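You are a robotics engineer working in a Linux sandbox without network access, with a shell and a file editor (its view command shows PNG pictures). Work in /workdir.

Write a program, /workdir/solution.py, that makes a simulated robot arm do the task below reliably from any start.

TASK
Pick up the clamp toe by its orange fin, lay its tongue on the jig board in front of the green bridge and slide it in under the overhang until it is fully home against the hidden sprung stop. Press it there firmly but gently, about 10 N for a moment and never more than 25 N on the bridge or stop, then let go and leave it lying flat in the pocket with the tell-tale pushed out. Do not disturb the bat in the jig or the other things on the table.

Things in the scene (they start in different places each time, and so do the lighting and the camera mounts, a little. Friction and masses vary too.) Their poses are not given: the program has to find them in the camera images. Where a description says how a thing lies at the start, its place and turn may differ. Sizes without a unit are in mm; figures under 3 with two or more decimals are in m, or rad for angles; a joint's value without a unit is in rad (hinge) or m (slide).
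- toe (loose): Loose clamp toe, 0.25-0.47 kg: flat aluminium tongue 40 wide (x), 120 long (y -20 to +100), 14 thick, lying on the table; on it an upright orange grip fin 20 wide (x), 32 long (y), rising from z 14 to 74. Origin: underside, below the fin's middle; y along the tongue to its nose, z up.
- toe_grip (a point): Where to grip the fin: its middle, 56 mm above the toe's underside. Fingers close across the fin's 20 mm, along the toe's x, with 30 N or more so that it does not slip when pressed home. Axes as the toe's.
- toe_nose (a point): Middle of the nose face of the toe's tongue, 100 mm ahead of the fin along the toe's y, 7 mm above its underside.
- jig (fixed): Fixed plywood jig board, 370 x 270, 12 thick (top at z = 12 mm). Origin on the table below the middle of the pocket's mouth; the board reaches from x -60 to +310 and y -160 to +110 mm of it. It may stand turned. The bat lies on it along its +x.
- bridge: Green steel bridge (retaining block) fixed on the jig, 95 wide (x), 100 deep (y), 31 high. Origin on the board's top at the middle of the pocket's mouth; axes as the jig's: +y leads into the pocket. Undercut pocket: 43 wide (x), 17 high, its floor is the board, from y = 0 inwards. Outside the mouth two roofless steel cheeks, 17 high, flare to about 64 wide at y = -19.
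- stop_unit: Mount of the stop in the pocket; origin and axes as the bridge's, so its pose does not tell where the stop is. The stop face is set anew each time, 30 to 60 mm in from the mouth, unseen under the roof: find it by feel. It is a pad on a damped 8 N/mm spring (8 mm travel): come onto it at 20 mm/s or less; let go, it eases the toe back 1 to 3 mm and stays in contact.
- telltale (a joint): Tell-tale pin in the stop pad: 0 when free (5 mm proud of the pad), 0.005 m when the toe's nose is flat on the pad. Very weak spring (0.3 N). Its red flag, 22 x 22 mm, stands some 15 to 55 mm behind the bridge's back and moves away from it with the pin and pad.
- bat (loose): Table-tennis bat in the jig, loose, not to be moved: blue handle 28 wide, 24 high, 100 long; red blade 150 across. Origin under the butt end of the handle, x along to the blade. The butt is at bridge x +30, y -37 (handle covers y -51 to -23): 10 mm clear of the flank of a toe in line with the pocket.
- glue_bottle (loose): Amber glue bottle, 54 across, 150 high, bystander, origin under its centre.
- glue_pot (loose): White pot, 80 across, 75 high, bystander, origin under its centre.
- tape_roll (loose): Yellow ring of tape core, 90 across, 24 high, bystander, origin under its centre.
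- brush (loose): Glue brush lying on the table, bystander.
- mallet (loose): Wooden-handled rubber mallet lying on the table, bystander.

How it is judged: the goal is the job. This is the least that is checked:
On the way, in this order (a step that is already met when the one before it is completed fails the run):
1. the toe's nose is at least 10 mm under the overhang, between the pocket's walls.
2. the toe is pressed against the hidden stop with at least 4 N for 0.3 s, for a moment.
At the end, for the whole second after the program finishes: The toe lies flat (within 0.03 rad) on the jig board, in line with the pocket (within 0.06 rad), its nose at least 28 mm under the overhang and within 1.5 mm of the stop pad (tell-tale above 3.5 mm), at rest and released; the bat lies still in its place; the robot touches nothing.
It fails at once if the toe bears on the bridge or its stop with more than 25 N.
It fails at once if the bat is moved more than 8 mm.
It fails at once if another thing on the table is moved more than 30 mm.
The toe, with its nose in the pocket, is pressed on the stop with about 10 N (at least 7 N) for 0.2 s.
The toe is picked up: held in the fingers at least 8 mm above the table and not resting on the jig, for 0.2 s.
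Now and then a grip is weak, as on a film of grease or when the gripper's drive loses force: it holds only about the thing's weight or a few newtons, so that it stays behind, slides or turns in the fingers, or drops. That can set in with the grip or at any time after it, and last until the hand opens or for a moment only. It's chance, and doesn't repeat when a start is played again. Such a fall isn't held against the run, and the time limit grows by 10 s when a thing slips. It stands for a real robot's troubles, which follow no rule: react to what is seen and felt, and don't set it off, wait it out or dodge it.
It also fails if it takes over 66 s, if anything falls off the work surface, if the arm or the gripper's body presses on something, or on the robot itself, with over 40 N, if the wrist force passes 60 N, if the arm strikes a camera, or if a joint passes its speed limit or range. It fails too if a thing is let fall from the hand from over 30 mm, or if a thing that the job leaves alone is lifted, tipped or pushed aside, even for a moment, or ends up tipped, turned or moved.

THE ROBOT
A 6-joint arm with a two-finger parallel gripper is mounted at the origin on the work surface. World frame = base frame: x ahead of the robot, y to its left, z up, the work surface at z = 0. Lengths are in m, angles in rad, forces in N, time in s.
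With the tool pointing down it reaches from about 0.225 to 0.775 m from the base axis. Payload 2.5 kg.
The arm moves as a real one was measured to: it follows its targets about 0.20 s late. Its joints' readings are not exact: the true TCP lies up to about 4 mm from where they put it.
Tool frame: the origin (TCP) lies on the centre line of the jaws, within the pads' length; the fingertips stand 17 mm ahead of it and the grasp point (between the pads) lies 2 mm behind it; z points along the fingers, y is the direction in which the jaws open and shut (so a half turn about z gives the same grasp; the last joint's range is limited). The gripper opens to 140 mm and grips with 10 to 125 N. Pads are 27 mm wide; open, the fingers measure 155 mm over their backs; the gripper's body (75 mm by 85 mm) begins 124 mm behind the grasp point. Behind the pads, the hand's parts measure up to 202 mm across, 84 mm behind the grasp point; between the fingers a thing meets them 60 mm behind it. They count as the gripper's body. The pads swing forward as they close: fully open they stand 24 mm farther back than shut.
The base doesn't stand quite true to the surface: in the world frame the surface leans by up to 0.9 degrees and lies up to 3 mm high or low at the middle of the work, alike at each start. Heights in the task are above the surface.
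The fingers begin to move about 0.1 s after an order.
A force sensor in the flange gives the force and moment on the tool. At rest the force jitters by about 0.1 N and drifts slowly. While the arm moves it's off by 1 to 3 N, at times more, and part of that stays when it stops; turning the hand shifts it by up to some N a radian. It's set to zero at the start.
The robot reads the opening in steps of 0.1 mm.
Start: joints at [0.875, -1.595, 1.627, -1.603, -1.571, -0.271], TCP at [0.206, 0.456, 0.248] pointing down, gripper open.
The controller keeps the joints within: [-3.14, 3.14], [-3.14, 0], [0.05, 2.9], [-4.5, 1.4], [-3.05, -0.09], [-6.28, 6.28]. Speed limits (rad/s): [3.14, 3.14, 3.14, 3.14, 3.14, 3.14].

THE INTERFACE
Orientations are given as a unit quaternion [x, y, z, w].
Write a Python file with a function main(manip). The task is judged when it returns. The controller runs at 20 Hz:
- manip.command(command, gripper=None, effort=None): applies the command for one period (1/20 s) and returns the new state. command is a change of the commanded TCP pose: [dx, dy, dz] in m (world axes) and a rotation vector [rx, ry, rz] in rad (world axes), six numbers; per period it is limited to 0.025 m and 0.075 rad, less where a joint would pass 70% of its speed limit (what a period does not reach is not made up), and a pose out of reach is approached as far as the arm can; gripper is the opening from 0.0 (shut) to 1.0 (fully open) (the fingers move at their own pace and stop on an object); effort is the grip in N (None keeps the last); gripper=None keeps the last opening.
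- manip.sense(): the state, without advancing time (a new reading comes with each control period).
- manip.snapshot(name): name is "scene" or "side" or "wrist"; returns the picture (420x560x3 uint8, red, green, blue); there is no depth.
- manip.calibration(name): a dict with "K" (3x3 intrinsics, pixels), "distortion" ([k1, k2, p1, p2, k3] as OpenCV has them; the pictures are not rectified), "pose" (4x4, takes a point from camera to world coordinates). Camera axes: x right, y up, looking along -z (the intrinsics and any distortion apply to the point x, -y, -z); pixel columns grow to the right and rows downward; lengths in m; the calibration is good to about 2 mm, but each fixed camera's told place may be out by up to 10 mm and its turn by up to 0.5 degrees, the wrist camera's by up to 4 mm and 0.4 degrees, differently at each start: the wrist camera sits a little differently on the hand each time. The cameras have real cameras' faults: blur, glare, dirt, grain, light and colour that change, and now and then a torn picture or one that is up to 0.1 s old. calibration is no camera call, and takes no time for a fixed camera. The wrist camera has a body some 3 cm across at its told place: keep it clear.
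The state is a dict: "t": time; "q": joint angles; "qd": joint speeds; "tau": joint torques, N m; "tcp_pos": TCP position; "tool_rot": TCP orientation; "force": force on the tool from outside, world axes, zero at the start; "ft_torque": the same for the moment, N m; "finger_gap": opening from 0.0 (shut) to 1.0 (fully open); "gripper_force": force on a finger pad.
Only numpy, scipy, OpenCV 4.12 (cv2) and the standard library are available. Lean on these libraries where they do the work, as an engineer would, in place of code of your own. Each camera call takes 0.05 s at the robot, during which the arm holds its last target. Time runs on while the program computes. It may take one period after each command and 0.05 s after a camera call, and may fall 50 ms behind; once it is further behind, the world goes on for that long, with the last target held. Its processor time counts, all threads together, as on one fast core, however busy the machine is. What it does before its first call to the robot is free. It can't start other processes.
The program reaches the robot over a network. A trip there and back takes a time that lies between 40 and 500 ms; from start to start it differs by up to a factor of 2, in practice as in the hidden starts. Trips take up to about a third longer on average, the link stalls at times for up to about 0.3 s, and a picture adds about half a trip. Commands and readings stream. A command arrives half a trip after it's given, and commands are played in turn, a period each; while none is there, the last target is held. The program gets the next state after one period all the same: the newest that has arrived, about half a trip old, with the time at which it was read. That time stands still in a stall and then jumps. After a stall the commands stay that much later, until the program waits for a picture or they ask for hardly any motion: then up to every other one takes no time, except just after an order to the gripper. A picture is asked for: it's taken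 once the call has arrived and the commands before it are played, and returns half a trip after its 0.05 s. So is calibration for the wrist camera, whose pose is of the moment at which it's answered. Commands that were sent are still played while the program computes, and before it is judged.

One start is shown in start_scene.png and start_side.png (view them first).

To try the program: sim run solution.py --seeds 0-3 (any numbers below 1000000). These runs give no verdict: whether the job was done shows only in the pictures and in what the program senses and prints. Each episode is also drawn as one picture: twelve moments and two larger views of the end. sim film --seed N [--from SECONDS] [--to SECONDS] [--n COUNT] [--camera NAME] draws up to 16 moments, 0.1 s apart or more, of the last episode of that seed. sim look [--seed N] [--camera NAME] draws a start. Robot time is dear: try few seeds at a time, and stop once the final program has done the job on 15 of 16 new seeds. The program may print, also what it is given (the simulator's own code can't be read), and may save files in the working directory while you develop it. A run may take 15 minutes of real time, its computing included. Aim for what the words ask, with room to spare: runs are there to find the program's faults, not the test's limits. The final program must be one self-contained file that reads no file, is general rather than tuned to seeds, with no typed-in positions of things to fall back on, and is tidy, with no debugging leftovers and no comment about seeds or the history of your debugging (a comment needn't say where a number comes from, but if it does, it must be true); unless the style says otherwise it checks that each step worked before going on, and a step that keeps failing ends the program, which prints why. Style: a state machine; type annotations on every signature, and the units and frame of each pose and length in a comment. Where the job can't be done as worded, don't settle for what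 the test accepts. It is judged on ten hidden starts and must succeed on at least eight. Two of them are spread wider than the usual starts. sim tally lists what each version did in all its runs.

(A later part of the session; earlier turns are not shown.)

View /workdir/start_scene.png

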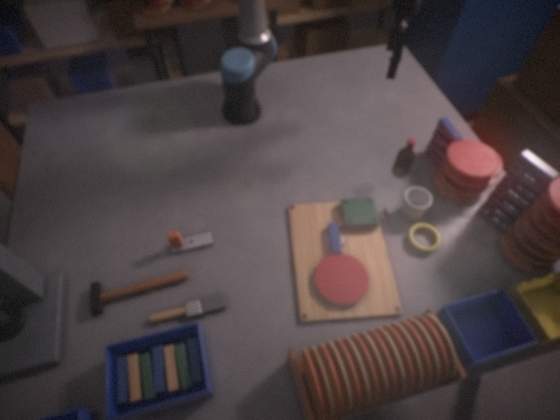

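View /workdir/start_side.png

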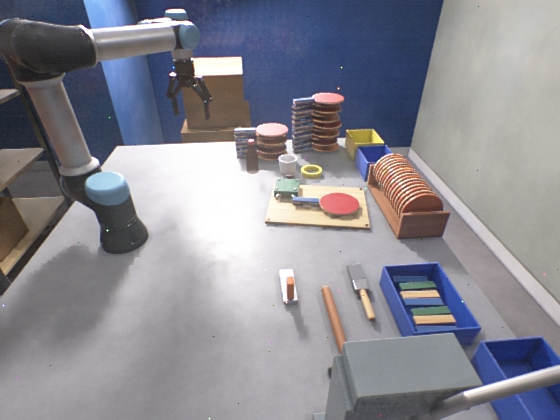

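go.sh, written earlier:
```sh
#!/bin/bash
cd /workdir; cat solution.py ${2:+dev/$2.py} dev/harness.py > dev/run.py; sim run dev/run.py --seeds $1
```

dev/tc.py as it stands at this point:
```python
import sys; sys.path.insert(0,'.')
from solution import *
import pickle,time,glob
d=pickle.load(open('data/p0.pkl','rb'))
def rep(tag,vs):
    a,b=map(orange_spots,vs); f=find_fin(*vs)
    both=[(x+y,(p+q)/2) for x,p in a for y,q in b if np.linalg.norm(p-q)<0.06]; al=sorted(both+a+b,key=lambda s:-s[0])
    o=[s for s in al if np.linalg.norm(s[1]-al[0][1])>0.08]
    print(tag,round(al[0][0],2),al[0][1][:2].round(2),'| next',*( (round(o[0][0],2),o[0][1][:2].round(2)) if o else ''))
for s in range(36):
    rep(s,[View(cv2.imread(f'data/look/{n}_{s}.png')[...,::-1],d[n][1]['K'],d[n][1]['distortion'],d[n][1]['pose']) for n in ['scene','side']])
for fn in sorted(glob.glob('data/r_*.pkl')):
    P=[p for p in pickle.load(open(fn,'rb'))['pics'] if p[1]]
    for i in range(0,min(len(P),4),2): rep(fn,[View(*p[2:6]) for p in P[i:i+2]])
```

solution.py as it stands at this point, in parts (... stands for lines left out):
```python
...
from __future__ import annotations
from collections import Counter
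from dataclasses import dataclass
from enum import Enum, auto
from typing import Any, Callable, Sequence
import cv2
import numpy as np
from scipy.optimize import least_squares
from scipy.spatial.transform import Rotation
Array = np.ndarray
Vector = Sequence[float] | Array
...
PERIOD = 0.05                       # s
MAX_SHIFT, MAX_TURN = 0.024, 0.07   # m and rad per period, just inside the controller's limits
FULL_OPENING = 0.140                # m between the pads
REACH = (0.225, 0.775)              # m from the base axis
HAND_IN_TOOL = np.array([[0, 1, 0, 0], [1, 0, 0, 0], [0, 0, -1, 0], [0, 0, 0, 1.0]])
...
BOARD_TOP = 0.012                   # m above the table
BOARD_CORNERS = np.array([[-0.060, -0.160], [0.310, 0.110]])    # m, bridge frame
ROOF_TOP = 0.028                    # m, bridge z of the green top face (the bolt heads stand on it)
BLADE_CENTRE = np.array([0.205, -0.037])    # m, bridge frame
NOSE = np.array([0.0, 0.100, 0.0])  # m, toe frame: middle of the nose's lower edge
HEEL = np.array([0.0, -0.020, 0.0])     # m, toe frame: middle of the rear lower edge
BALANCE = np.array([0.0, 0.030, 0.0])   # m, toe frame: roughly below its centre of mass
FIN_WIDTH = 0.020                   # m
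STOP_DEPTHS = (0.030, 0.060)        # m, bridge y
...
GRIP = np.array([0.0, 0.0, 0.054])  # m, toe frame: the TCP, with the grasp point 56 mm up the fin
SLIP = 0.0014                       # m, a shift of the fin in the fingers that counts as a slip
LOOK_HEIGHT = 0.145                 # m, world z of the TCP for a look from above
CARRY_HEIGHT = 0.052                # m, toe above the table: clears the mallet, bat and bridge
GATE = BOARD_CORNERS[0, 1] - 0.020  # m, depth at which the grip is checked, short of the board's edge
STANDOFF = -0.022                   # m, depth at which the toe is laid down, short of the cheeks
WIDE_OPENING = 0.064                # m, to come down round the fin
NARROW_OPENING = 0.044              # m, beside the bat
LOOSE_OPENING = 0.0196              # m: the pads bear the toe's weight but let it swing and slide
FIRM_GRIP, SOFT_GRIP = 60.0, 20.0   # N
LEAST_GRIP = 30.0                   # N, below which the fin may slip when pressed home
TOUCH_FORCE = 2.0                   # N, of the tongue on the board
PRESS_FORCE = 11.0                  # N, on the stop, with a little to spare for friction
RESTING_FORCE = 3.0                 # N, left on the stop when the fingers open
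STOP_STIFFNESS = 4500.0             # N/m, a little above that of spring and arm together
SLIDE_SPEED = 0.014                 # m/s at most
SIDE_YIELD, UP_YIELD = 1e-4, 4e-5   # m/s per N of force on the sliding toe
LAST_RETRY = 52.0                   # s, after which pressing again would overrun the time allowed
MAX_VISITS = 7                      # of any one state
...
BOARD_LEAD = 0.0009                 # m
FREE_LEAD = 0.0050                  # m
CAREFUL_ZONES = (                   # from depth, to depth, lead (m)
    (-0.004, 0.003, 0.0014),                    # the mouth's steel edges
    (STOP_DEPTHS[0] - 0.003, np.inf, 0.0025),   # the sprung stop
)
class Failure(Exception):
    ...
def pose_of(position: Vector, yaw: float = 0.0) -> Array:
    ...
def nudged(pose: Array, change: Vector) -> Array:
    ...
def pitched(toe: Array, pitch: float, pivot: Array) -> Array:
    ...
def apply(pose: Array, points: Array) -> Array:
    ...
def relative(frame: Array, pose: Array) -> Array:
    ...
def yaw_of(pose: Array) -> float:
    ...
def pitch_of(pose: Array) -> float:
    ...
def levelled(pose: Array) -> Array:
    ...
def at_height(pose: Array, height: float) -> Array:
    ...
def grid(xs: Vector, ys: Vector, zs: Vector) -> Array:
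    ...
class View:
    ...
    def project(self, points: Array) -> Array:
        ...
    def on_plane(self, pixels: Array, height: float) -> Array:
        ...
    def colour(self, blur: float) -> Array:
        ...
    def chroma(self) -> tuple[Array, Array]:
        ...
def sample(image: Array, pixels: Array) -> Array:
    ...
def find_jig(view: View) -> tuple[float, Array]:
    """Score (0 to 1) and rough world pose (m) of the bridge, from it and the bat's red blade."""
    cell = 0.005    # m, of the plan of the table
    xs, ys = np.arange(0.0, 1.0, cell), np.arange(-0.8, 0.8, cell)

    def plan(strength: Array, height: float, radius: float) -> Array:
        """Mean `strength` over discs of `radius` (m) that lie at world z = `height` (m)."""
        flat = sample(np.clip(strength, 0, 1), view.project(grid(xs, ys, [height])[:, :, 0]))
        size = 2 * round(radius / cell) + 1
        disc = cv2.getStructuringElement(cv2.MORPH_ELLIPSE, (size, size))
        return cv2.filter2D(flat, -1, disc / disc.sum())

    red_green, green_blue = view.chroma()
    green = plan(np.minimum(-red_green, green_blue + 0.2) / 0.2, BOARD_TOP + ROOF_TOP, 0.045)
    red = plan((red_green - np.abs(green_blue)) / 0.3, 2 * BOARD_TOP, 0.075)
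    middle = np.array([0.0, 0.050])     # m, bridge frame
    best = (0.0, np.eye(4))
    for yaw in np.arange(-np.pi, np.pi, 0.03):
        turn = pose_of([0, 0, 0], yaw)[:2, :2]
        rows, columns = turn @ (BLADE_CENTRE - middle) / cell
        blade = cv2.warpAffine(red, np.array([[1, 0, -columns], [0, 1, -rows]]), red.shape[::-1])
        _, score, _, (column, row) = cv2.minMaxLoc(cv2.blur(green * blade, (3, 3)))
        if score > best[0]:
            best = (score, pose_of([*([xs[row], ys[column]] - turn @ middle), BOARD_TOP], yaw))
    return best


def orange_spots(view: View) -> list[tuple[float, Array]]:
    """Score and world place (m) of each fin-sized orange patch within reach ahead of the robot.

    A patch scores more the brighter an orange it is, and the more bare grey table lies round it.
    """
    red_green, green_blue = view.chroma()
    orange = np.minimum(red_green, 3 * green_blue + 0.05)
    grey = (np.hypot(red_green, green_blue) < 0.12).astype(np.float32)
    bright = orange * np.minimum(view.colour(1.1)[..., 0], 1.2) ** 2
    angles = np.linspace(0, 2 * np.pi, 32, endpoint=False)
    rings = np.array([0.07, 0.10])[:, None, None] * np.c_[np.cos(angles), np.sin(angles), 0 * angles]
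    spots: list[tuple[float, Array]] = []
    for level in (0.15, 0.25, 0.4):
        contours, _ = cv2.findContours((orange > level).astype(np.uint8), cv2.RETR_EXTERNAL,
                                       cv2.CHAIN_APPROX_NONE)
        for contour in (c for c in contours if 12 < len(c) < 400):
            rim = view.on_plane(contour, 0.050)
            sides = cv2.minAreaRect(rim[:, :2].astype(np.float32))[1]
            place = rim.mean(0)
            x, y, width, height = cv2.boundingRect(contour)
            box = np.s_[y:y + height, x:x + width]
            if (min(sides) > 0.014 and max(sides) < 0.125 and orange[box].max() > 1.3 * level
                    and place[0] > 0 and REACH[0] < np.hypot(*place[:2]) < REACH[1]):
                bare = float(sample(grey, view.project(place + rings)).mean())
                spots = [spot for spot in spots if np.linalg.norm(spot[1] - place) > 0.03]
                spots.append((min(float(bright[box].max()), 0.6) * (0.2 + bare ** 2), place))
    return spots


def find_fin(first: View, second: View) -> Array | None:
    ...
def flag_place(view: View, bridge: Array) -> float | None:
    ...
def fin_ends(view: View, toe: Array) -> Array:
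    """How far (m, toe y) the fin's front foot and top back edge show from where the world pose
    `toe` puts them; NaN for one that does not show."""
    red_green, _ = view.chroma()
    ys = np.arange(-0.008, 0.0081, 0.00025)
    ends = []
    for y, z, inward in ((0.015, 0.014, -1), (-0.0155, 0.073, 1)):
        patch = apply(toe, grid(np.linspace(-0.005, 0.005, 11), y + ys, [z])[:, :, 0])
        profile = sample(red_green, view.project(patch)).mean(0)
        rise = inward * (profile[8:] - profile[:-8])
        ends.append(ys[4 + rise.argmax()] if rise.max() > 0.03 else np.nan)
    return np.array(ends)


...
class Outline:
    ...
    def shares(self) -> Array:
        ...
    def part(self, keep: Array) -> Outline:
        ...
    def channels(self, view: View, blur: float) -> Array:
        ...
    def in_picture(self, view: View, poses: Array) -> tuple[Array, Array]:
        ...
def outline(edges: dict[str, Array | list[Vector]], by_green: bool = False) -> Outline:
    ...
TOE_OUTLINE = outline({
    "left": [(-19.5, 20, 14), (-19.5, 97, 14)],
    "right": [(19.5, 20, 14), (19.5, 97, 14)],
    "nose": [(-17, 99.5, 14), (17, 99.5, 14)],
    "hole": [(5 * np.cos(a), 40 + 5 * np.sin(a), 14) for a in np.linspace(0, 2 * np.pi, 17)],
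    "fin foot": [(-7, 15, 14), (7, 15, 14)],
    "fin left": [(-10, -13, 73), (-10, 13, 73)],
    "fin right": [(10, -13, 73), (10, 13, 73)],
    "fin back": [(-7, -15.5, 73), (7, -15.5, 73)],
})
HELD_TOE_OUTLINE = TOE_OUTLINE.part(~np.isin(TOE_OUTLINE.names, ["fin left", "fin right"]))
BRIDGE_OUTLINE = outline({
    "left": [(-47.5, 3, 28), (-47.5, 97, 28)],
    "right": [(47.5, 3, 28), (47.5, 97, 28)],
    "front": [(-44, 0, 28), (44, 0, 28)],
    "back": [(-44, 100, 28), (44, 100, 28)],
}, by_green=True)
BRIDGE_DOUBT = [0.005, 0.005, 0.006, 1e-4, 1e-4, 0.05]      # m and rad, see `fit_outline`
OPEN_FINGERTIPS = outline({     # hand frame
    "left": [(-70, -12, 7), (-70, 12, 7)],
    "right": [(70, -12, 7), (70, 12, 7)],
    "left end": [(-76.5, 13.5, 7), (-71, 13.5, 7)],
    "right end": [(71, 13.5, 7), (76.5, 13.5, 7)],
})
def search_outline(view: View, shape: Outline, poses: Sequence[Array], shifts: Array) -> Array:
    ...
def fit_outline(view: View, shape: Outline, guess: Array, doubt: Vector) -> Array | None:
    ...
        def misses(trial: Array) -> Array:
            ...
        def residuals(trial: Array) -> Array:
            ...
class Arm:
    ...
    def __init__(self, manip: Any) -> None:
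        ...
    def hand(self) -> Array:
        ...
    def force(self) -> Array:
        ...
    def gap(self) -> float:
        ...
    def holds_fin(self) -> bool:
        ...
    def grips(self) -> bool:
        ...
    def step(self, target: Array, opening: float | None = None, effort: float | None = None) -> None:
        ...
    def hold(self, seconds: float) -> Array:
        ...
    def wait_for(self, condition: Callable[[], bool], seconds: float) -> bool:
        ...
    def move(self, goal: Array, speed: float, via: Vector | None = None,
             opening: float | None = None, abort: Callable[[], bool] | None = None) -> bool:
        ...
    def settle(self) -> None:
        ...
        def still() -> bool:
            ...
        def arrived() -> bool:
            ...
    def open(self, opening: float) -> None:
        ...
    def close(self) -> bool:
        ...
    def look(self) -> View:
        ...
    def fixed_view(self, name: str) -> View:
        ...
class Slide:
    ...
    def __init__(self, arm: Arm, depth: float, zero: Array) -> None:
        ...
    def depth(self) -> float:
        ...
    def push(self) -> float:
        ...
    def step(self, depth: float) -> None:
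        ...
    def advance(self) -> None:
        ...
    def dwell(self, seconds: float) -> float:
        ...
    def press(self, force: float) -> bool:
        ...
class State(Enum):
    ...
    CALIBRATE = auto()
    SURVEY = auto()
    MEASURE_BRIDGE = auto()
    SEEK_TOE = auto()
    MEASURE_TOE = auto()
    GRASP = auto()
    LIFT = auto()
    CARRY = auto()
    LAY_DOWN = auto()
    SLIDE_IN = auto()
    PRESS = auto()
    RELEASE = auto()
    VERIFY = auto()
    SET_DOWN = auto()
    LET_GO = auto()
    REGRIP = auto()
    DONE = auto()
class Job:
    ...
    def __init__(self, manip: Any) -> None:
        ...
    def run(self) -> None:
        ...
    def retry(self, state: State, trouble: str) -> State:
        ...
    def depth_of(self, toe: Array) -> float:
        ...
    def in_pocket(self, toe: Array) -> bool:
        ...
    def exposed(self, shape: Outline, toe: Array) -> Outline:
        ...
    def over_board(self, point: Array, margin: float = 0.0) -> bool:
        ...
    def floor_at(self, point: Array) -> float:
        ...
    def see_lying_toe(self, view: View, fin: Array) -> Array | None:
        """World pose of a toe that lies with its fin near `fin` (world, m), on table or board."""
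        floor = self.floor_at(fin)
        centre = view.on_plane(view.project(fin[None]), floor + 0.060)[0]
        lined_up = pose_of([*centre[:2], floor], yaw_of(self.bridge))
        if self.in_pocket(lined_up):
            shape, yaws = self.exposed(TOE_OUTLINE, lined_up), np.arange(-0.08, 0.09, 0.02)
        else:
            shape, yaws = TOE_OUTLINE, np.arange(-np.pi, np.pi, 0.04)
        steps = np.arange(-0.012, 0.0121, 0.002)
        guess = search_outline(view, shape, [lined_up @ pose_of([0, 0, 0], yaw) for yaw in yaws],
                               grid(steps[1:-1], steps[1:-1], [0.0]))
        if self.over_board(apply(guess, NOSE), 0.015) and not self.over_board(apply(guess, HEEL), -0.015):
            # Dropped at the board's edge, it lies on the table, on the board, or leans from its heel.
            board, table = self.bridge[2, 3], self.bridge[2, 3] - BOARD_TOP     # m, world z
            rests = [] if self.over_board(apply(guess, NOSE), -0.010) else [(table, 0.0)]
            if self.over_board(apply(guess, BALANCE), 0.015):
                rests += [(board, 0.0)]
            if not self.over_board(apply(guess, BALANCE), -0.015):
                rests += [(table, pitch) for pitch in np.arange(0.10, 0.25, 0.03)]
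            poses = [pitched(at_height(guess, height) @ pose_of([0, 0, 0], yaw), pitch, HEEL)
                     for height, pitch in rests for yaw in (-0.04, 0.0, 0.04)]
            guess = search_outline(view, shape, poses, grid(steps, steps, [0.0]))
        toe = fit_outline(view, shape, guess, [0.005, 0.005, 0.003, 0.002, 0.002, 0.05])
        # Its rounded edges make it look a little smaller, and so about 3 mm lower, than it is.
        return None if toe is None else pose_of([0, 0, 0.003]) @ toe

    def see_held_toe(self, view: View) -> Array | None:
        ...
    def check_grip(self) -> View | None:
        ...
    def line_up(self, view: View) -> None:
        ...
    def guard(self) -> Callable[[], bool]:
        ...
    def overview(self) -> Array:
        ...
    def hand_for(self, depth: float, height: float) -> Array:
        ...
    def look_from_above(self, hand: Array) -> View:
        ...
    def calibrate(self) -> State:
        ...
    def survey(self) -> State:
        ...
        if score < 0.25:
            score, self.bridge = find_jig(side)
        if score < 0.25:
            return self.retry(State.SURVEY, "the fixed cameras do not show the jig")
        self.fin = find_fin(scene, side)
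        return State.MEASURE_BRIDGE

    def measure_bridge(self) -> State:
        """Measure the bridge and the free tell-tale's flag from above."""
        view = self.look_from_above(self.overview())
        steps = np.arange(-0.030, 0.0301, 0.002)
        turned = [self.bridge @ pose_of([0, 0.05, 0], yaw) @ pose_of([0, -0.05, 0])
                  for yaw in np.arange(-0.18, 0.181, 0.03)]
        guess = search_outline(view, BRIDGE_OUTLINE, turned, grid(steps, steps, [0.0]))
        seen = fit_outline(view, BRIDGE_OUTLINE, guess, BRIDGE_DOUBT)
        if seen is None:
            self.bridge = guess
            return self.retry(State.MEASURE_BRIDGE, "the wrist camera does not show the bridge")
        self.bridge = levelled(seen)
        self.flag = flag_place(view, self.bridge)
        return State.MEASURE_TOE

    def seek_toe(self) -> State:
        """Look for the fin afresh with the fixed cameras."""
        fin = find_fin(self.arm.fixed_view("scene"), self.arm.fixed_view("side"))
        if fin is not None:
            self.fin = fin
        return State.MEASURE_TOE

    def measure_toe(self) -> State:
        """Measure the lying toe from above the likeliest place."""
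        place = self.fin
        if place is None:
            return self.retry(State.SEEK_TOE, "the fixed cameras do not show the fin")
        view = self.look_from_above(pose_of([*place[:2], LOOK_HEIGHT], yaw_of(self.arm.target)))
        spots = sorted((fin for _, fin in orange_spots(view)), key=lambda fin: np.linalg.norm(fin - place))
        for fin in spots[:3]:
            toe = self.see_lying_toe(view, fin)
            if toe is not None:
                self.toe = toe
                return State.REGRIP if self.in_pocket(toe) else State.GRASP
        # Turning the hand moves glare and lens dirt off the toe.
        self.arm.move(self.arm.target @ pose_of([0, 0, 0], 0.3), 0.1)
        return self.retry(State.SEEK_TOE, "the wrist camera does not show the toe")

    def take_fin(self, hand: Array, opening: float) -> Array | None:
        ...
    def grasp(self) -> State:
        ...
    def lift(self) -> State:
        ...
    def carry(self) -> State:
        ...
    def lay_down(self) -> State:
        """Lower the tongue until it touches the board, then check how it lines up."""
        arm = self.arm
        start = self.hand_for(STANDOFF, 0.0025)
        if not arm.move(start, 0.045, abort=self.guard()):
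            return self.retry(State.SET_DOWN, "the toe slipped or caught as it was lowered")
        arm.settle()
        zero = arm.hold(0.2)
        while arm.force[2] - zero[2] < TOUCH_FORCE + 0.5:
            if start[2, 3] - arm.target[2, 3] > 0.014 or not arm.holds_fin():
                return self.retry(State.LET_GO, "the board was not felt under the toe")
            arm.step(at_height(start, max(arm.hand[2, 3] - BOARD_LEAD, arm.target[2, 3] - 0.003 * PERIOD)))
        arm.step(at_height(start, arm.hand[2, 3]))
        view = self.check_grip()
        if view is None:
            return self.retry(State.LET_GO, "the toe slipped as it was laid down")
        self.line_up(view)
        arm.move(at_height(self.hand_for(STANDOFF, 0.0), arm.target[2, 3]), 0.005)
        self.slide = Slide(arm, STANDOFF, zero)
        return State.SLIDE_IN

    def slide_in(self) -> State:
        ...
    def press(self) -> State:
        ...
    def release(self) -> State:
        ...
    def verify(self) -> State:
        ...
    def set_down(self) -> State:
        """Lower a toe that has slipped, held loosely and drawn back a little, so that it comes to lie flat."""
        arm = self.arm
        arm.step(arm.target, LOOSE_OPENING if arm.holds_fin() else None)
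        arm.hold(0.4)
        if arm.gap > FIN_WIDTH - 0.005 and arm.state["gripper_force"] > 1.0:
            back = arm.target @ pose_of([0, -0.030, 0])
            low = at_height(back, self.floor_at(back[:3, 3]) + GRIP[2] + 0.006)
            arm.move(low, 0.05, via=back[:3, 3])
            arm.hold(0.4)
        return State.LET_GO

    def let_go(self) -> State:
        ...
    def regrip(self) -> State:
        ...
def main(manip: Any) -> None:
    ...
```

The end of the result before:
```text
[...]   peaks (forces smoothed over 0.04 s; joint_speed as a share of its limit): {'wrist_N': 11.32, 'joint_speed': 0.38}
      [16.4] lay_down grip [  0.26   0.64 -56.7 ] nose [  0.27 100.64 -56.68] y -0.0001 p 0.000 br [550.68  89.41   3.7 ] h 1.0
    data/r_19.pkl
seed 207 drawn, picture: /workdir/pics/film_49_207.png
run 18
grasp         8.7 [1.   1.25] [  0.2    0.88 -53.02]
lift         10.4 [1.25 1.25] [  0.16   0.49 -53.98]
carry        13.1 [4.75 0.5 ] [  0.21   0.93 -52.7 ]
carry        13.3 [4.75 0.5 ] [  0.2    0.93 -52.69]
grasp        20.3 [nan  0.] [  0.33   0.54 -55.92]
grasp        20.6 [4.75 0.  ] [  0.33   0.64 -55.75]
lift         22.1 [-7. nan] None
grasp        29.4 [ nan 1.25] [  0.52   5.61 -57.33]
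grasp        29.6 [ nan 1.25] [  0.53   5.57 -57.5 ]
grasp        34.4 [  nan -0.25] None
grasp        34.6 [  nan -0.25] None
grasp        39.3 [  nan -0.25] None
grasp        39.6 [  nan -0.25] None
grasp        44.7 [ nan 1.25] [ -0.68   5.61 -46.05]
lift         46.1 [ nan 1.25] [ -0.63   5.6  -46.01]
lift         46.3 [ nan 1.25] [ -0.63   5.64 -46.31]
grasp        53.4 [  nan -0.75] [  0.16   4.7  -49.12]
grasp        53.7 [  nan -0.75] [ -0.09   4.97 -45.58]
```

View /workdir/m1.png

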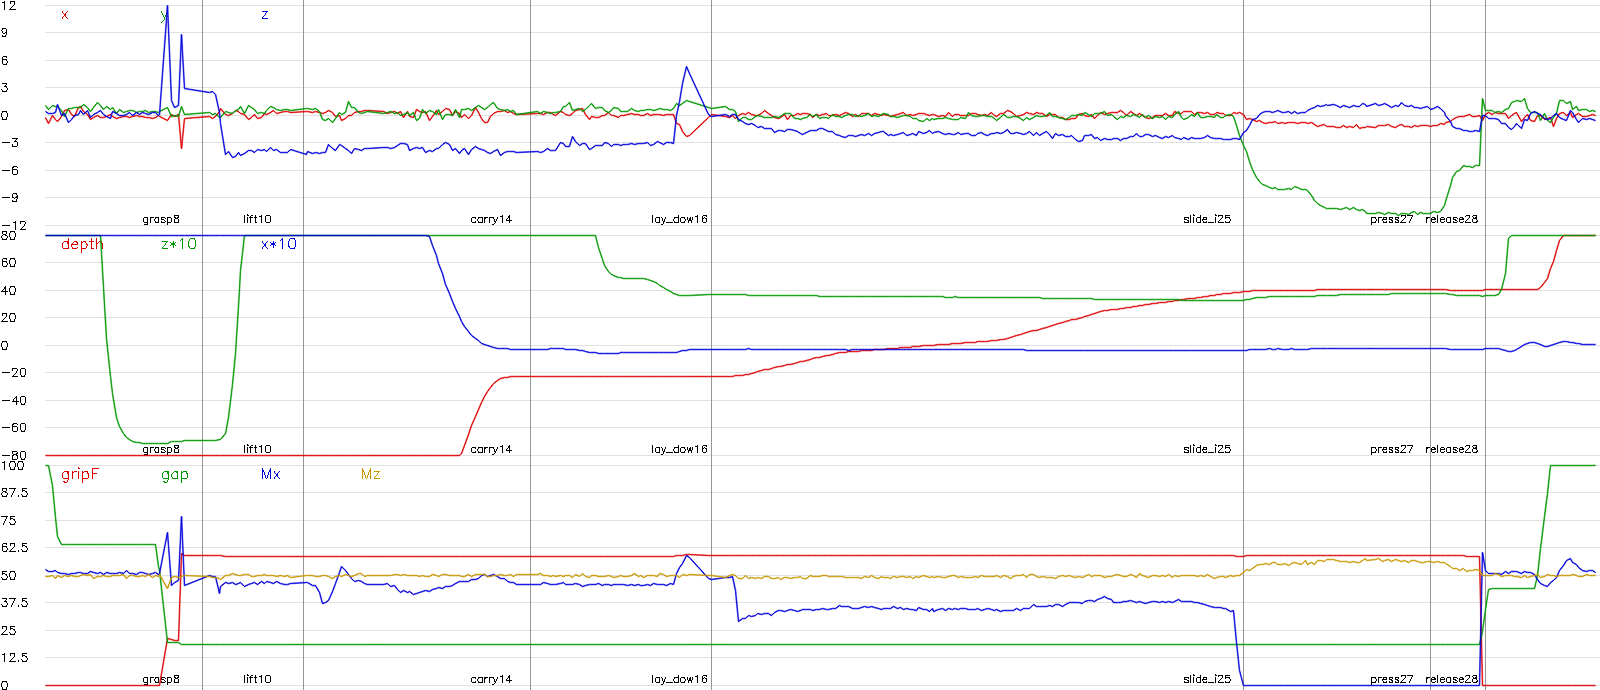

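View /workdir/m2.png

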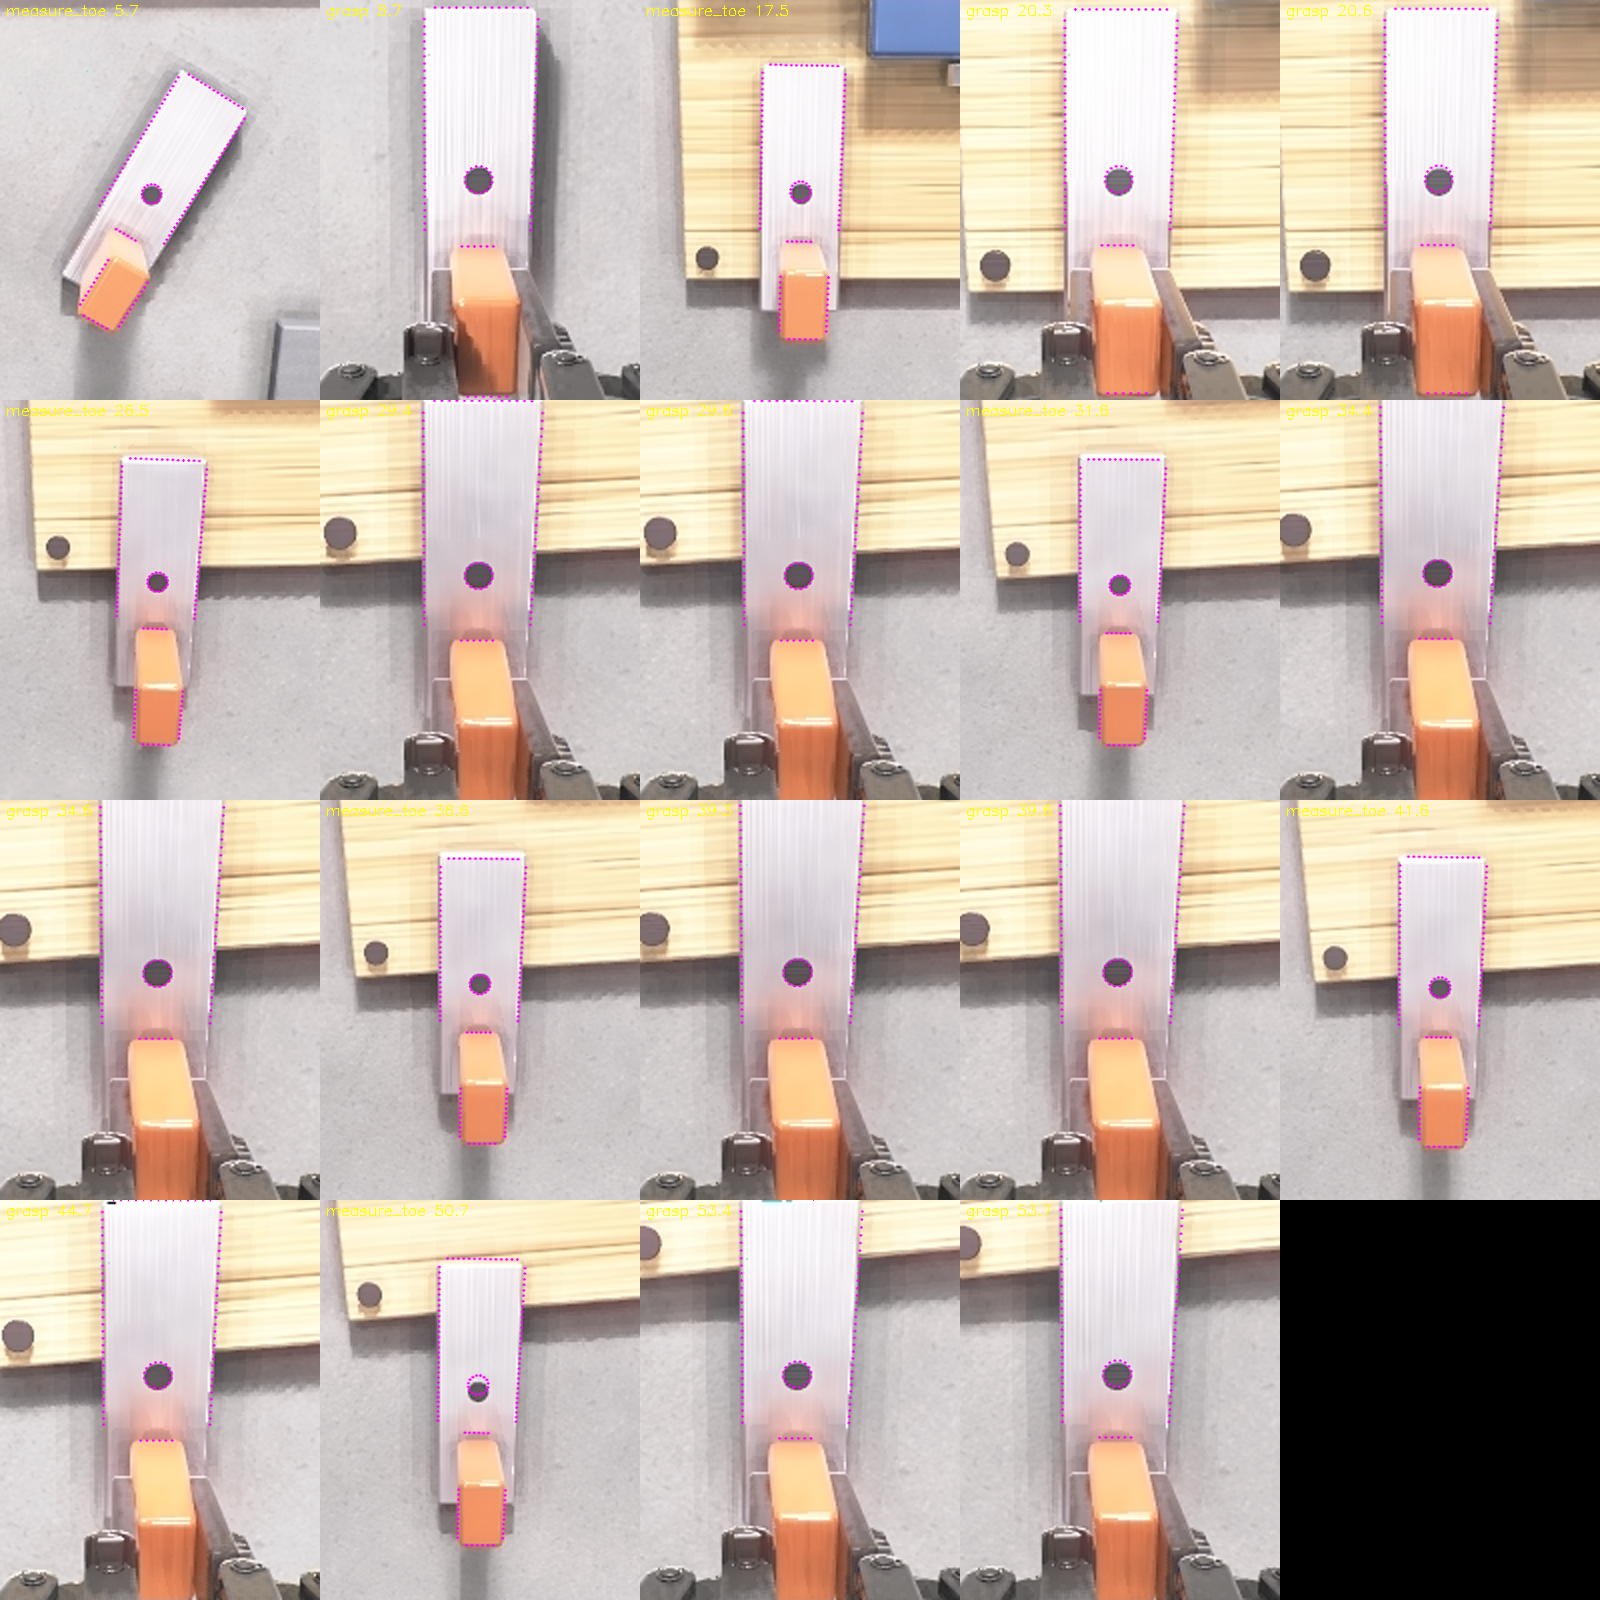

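```bash
cd /workdir; python3 - <<'E'
exec(open('dev/ed.py').read())
rep('''    red_green, _ = view.chroma()
    ys''','''    red_green, green_blue = view.chroma()
    ys''')
rep('''    for y, z, inward in ((0.015, 0.014, -1), (-0.0155, 0.073, 1)):
''','''    # Green to blue tells the foot from its pink reflection in the tongue, also where red is clipped;
    # red to green tells the back from the plywood.
    for tint, y, z, inward in ((green_blue + red_green / 2, 0.015, 0.014, -1), (red_green, -0.0155, 0.073, 1)):
''')
rep("sample(red_green, view.project(patch))","sample(tint, view.project(patch))")
between("            if not self.over_board(apply(guess, BALANCE), -0.015):","            poses = [pitched",'''            if not self.over_board(apply(guess, BALANCE), -0.015):
                spans = np.arange(0.050, 0.121, 0.002)      # m, from the heel to where it may rest on the edge
                span = next((s for s in spans if self.over_board(apply(guess, HEEL + [0, s, 0]))), spans[-1])
                rests += [(table, np.arcsin(BOARD_TOP / span))]
''')
rep('''        start = self.hand_for(STANDOFF, 0.0025)
''','''        start, hanging = self.hand_for(STANDOFF, 0.0045), arm.force
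''')
rep('''        while arm.force[2] - zero[2] <''','''        if zero[2] - hanging[2] > 4.0:
            return self.retry(State.LET_GO, "the toe met the board too early")
        while arm.force[2] - zero[2] <''')
rep("arm.target[2, 3] > 0.014","arm.target[2, 3] > 0.016")
rep('''            low = at_height(back''','''            if self.over_board(arm.target[:3, 3]) and not self.over_board(back[:3, 3]):
                back = arm.target       # better not to draw it off the board
            low = at_height(back''')
save()
E
cat > dev/ends.py <<'E'
import sys,pickle,glob; sys.path.insert(0,'.')
from solution import *
np.set_printoptions(precision=2,suppress=True,linewidth=200)
class A: pass
for fn in sorted(glob.glob('data/r_*.pkl'),key=lambda f:int(f[7:-4])):
    L=pickle.load(open(fn,'rb')); o=[]
    J=Job.__new__(Job); J.arm=A(); J.bridge=[e[2] for e in L['ev'] if e[0]=='measure_bridge'][-1]
    for p in L['pics']:
        if p[1]: continue
        v=View(*p[2:6])
        if p[0] in('grasp','regrip','lift','carry','lay_down'):
            e=fin_ends(v,p[6]@pose_of(-GRIP))*1000
            if p[0] in('grasp','regrip'): ref=e; o.append(f'| G{e}')
            else: o.append(f'{np.abs(e-ref).max():.2f}')
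        if p[0]=='measure_toe' and fn[7:-4] in('12','18'):
            sp=sorted((f for _,f in orange_spots(v)),key=lambda f:np.linalg.norm(f-p[6][:3,3])); g=J.see_lying_toe(v,sp[0]); o.append(f'\n    toe {g[:3,3]*1000} p {pitch_of(g):.2f}')
    print(fn[5:-4],*o)
E
python3 dev/ends.py
```

```text
r_0 | G[-0.25  0.5 ] 0.00 0.00 0.00 | G[1.25 2.5 ] | G[1.25 2.5 ]
r_1 | G[ 0.   -0.25] nan | G[0. 1.] 0.00 0.50 0.50 | G[0.75 2.25] | G[0.75 2.25]
r_2 | G[0.75 1.5 ] 0.00 0.25 0.25
r_3 | G[-0.5  -0.75] 0.25 0.00 0.00
r_4 | G[-0.75 -1.25] 0.00 0.50 0.50
r_5 | G[-0.75 -1.  ] 0.00 0.25 0.50
r_6 | G[-3.5  -3.75] 0.00 | G[-0.5 -3. ] 0.00 0.00
r_7 | G[-0.5 -1. ] 0.00 nan nan
r_8 | G[-4.5  -4.75] 0.00 0.25 0.25 | G[-4.5 -4.5] 0.00 0.00 0.00 | G[-3.  -2.5] | G[-3.  -2.5]
r_9 | G[-1. -1.] 0.00 0.00 | G[-0.5 -1. ] 0.00 0.00 | G[-0.25 -0.25] 0.00 0.00 | G[-1. -1.] | G[-1. -1.] | G[-0.5 -1. ] 0.00 0.00 0.00
r_10 | G[-1.75 -2.  ] 0.25 0.25 | G[-1. -1.] | G[-1. -1.] | G[-1. -1.] 0.25 0.25 | G[-1.25 -1.5 ] 0.50 0.50 | G[-1.25 -2.25] 0.50 0.50 | G[-1.25 -1.5 ] 0.00 0.25 0.25 0.25
r_11 | G[-1.5 -2. ] 0.00 0.25 0.25 0.75 0.75 | G[2.   2.75]
r_12 
    toe [ 441.45 -430.37   -7.09] p -0.00 | G[-0.5 -1. ] 0.25 0.50 
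    toe [405.7  -22.85  -3.05] p 0.12 | G[ 3.75 -0.25] 0.25 0.25 
    toe [394.8   63.92   1.51] p -0.00 | G[-1.   -1.75] 0.00 0.00 0.00
r_13 | G[-1.75 -2.25] 0.00 nan nan | G[-0.5 -1. ] 0.50 0.50 0.50 0.50
r_14 | G[0.25 0.5 ] 0.00 0.00 0.00 0.00 | G[0.25 1.  ] 0.25 0.25 0.25
r_15 | G[1.25 2.25] 0.00 0.50 0.50 0.50
r_16 | G[0.  0.5] 0.25 0.25 0.25 0.25
r_17 | G[ 0.  -0.5] 0.00 0.75 0.75 0.75
r_18 
    toe [ 576.9  -227.22   -5.51] p -0.00 | G[0.5  1.25] 0.25 0.75 0.75 
    toe [498.69 -90.92   4.44] p -0.00 | G[0. 0.] | G[0. 0.] nan 
    toe [ 509.01 -138.19    2.97] p 0.16 | G[7.   1.25] | G[7.   1.25] 
    toe [ 508.68 -138.01    2.87] p 0.16 | G[ 7.   -0.25] | G[ 7.   -0.25] 
    toe [ 509.1  -139.21    0.51] p 0.16 | G[ 7.   -0.25] | G[ 7.   -0.25] 
    toe [ 509.77 -139.86   -2.16] p 0.15 | G[6.25 1.25] 0.00 0.00 
    toe [ 514.59 -173.43   -6.73] p 0.12 | G[ 4.   -0.75] | G[ 4.   -0.75]
r_19 | G[1.25 2.25] 0.00 0.00 0.25 0.25
```

```bash
cd /workdir; dev/go.sh 214 i_drop | grep -v -e calibrate -e release -e '] lift' -e '] verify' | cut -c1-170;  sim run solution.py --seeds 300-307 | grep -v -e drawn -e printed
```

```text
seed 214: ran (47.03 s, 0.75 s of it while the program computed)
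  peaks (forces smoothed over 0.04 s; joint_speed as a share of its limit): {'wrist_N': 10.65, 'joint_speed': 0.45}
  printed:
      [0.3] survey 
      [3.6] measure_bridge [470.1   58.99   2.38] 0.1974 flag 0.116
      [5.7] measure_toe [ 576.89 -227.23   -5.58] -0.3519 p -0.000
      [8.8] grasp grip [  0.19   0.92 -52.86] nose [  0.19 100.92 -52.88] y -0.0000 p -0.000
    INJECT 11.15
    11.4 s: the toe slipped or caught over the board
      [11.4] carry grip [  0.19   0.92 -52.86] nose [  0.19 100.92 -52.88] y -0.0000 p -0.000 br [470.1   58.99   2.38] h 41.1
      [11.8] set_down 
      [12.1] let_go 
      [13.7] measure_toe [ 534.51 -166.05   -2.19] -0.1518 p 0.115
      [16.5] grasp grip [ -0.16   8.02 -53.82] nose [ -0.17 107.36 -42.34] y 0.0001 p 0.115
    20.0 s: the toe is not level in the fingers
      [20.0] carry grip [ -0.16   8.02 -53.82] nose [ -0.17 107.36 -42.34] y 0.0001 p 0.115 br [470.1   58.99   2.38] h 51.7
      [22.1] set_down 
      [22.4] let_go 
      [24.1] measure_toe [500.14 -91.78   5.98] 0.1954 p -0.000
      [27.0] grasp grip [  0.34  -1.06 -59.29] nose [  0.33  98.94 -59.3 ] y 0.0001 p -0.000
      [29.6] carry grip [  0.47  -1.06 -59.29] nose [  0.46  98.94 -59.3 ] y 0.0001 p -0.000 br [469.63  58.9    2.19] h 34.9
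      [34.0] lay_down grip [  0.39  -1.06 -59.29] nose [  0.39  98.94 -59.3 ] y 0.0001 p -0.000 br [469.48  58.87   2.3 ] h -1.6
      [40.5] slide_in aim [ 0.   33.77 -0.31] depth 31.5 push 3.8
    pressed on the stop with 10.0 N, 33 mm in
      [42.7] press aim [ 0.   34.33 -0.19] depth 32.9 push 9.9
    the toe is home against the tell-tale: its flag has moved out by 4.3 mm
    data/r_20.pkl
seed 214 drawn, picture: /workdir/pics/film_50_214.png
1 run
seed 300: ran (32.75 s, 0.44 s of it while the program computed)
  peaks (forces smoothed over 0.04 s; joint_speed as a share of its limit): {'wrist_N': 11.27, 'joint_speed': 0.44}
    pressed on the stop with 10.0 N, 53 mm in
    the toe is home against the tell-tale: its flag has moved out by 5.1 mm
seed 301: ran (33.65 s, 0.42 s of it while the program computed)
  peaks (forces smoothed over 0.04 s; joint_speed as a share of its limit): {'wrist_N': 10.83, 'joint_speed': 0.45}
    pressed on the stop with 10.4 N, 34 mm in
    the toe is home against the tell-tale: its flag has moved out by 4.8 mm
seed 302: ran (35.62 s, 0.43 s of it while the program computed)
  peaks (forces smoothed over 0.04 s; joint_speed as a share of its limit): {'wrist_N': 11.02, 'joint_speed': 0.39}
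    pressed on the stop with 10.2 N, 54 mm in
    the toe is home against the tell-tale: its flag has moved out by 4.9 mm
seed 303: ran (39.58 s, 0.53 s of it while the program computed)
  peaks (forces smoothed over 0.04 s; joint_speed as a share of its limit): {'wrist_N': 10.92, 'joint_speed': 0.37}
    9.7 s: the toe slipped as it was lifted
    pressed on the stop with 10.2 N, 57 mm in
    the toe is home against the tell-tale: its flag has moved out by 5.0 mm
seed 304: ran (33.14 s, 0.42 s of it while the program computed)
  peaks (forces smoothed over 0.04 s; joint_speed as a share of its limit): {'wrist_N': 10.47, 'joint_speed': 0.4}
    pressed on the stop with 10.1 N, 32 mm in
    the toe is home against the tell-tale: its flag has moved out by 5.1 mm
seed 305: ran (35.91 s, 0.31 s of it while the program computed)
  peaks (forces smoothed over 0.04 s; joint_speed as a share of its limit): {'wrist_N': 11.02, 'joint_speed': 0.4}
    pressed on the stop with 10.1 N, 48 mm in
    the toe is home against the tell-tale: its flag has moved out by 4.9 mm
seed 306: ran (33.15 s, 0.38 s of it while the program computed)
  peaks (forces smoothed over 0.04 s; joint_speed as a share of its limit): {'wrist_N': 11.24, 'joint_speed': 0.4}
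    pressed on the stop with 10.5 N, 33 mm in
    the toe is home against the tell-tale: its flag has moved out by 5.4 mm
seed 307: ran (37.76 s, 0.44 s of it while the program computed)
  peaks (forces smoothed over 0.04 s; joint_speed as a share of its limit): {'wrist_N': 11.1, 'joint_speed': 0.44}
    pressed on the stop with 10.5 N, 58 mm in
    the toe is home against the tell-tale: its flag has moved out by 5.1 mm
8 run
```

```bash
cd /workdir; sim run solution.py --seeds 308-315 | grep -v -e printed; sim tally | tail -3; grep -n -i -e seed -e debug -e 'open(' solution.py; awk 'length>115' solution.py; wc -l solution.py
```

```text
seed 308: ran (36.16 s, 0.47 s of it while the program computed)
  peaks (forces smoothed over 0.04 s; joint_speed as a share of its limit): {'wrist_N': 11.4, 'joint_speed': 0.4}
    pressed on the stop with 10.5 N, 55 mm in
    the toe is home against the tell-tale: its flag has moved out by 4.9 mm
seed 309: ran (34.37 s, 0.43 s of it while the program computed)
  peaks (forces smoothed over 0.04 s; joint_speed as a share of its limit): {'wrist_N': 11.47, 'joint_speed': 0.42}
    pressed on the stop with 10.5 N, 44 mm in
    the toe is home against the tell-tale: its flag has moved out by 4.6 mm
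seed 310: ran (37.3 s, 0.49 s of it while the program computed)
  peaks (forces smoothed over 0.04 s; joint_speed as a share of its limit): {'wrist_N': 11.04, 'joint_speed': 0.42}
    pressed on the stop with 10.0 N, 53 mm in
    the toe is home against the tell-tale: its flag has moved out by 5.4 mm
seed 311: ran (34.7 s, 0.38 s of it while the program computed)
  peaks (forces smoothed over 0.04 s; joint_speed as a share of its limit): {'wrist_N': 11.04, 'joint_speed': 0.39}
    pressed on the stop with 10.2 N, 34 mm in
    the toe is home against the tell-tale: its flag has moved out by 5.0 mm
seed 312: ran (42.08 s, 0.65 s of it while the program computed)
  peaks (forces smoothed over 0.04 s; joint_speed as a share of its limit): {'wrist_N': 11.37, 'joint_speed': 0.34}
    10.3 s: the toe slipped as it was lifted
    pressed on the stop with 10.0 N, 50 mm in
    the toe is home against the tell-tale: its flag has moved out by 4.5 mm
seed 313: ran (34.38 s, 0.43 s of it while the program computed)
  peaks (forces smoothed over 0.04 s; joint_speed as a share of its limit): {'wrist_N': 10.6, 'joint_speed': 0.39}
    pressed on the stop with 10.0 N, 53 mm in
    the toe is home against the tell-tale: its flag has moved out by 5.3 mm
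seed 314: ran (29.84 s, 0.43 s of it while the program computed)
  peaks (forces smoothed over 0.04 s; joint_speed as a share of its limit): {'wrist_N': 11.02, 'joint_speed': 0.39}
    pressed on the stop with 10.5 N, 41 mm in
    the toe is home against the tell-tale: its flag has moved out by 4.9 mm
seed 315: ran (34.23 s, 0.42 s of it while the program computed)
  peaks (forces smoothed over 0.04 s; joint_speed as a share of its limit): {'wrist_N': 11.16, 'joint_speed': 0.41}
    pressed on the stop with 10.6 N, 55 mm in
    the toe is home against the tell-tale: its flag has moved out by 4.8 mm
seed 308 drawn, picture: /workdir/pics/film_66_308.png
seed 309 drawn, picture: /workdir/pics/film_66_309.png
seed 310 drawn, picture: /workdir/pics/film_66_310.png
seed 311 drawn, picture: /workdir/pics/film_66_311.png
seed 312 drawn, picture: /workdir/pics/film_66_312.png
seed 313 drawn, picture: /workdir/pics/film_66_313.png
seed 314 drawn, picture: /workdir/pics/film_66_314.png
seed 315 drawn, picture: /workdir/pics/film_66_315.png
8 run
version 18, dev/run.py: 2 runs, on seeds 207,214; peak wrist force 23 N, highest fall 1 mm, largest shift of a thing to be left alone 0 mm
version 19, dev/run.py: 1 runs, on seeds 214; peak wrist force 11 N, highest fall 23 mm, largest shift of a thing to be left alone 0 mm
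version 20, solution.py as it stands: 16 runs, on seeds 300-315; peak wrist force 12 N, highest fall 0 mm, largest shift of a thing to be left alone 0 mm
511:    def open(self, opening: float) -> None:
938:        self.arm.open(NARROW_OPENING)
979:        self.arm.open(NARROW_OPENING)
997 solution.py
```

View /workdir/pics/film_66_312.png

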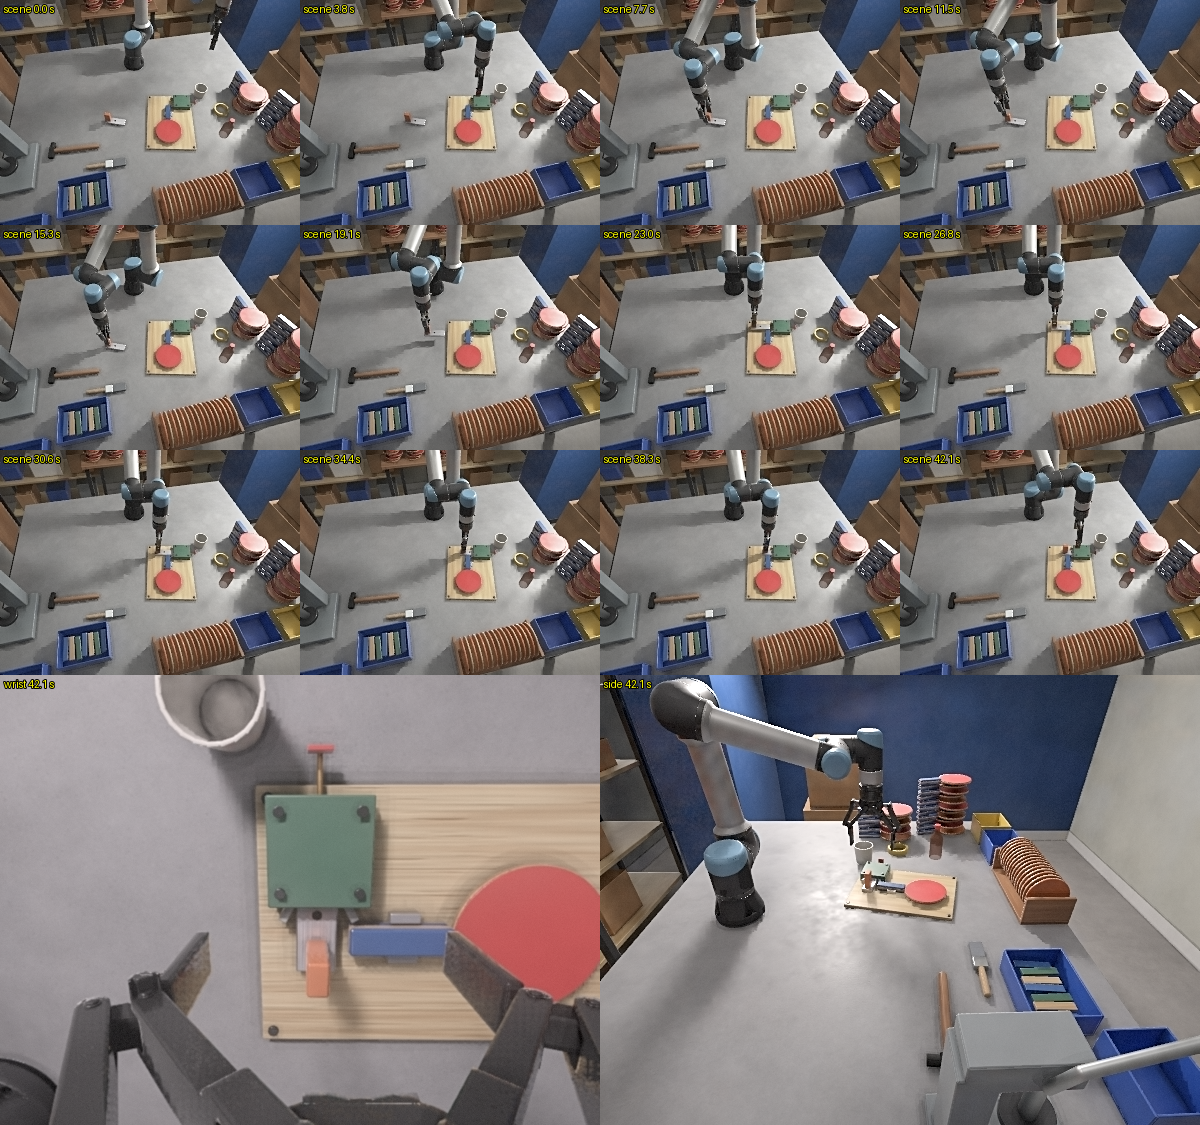

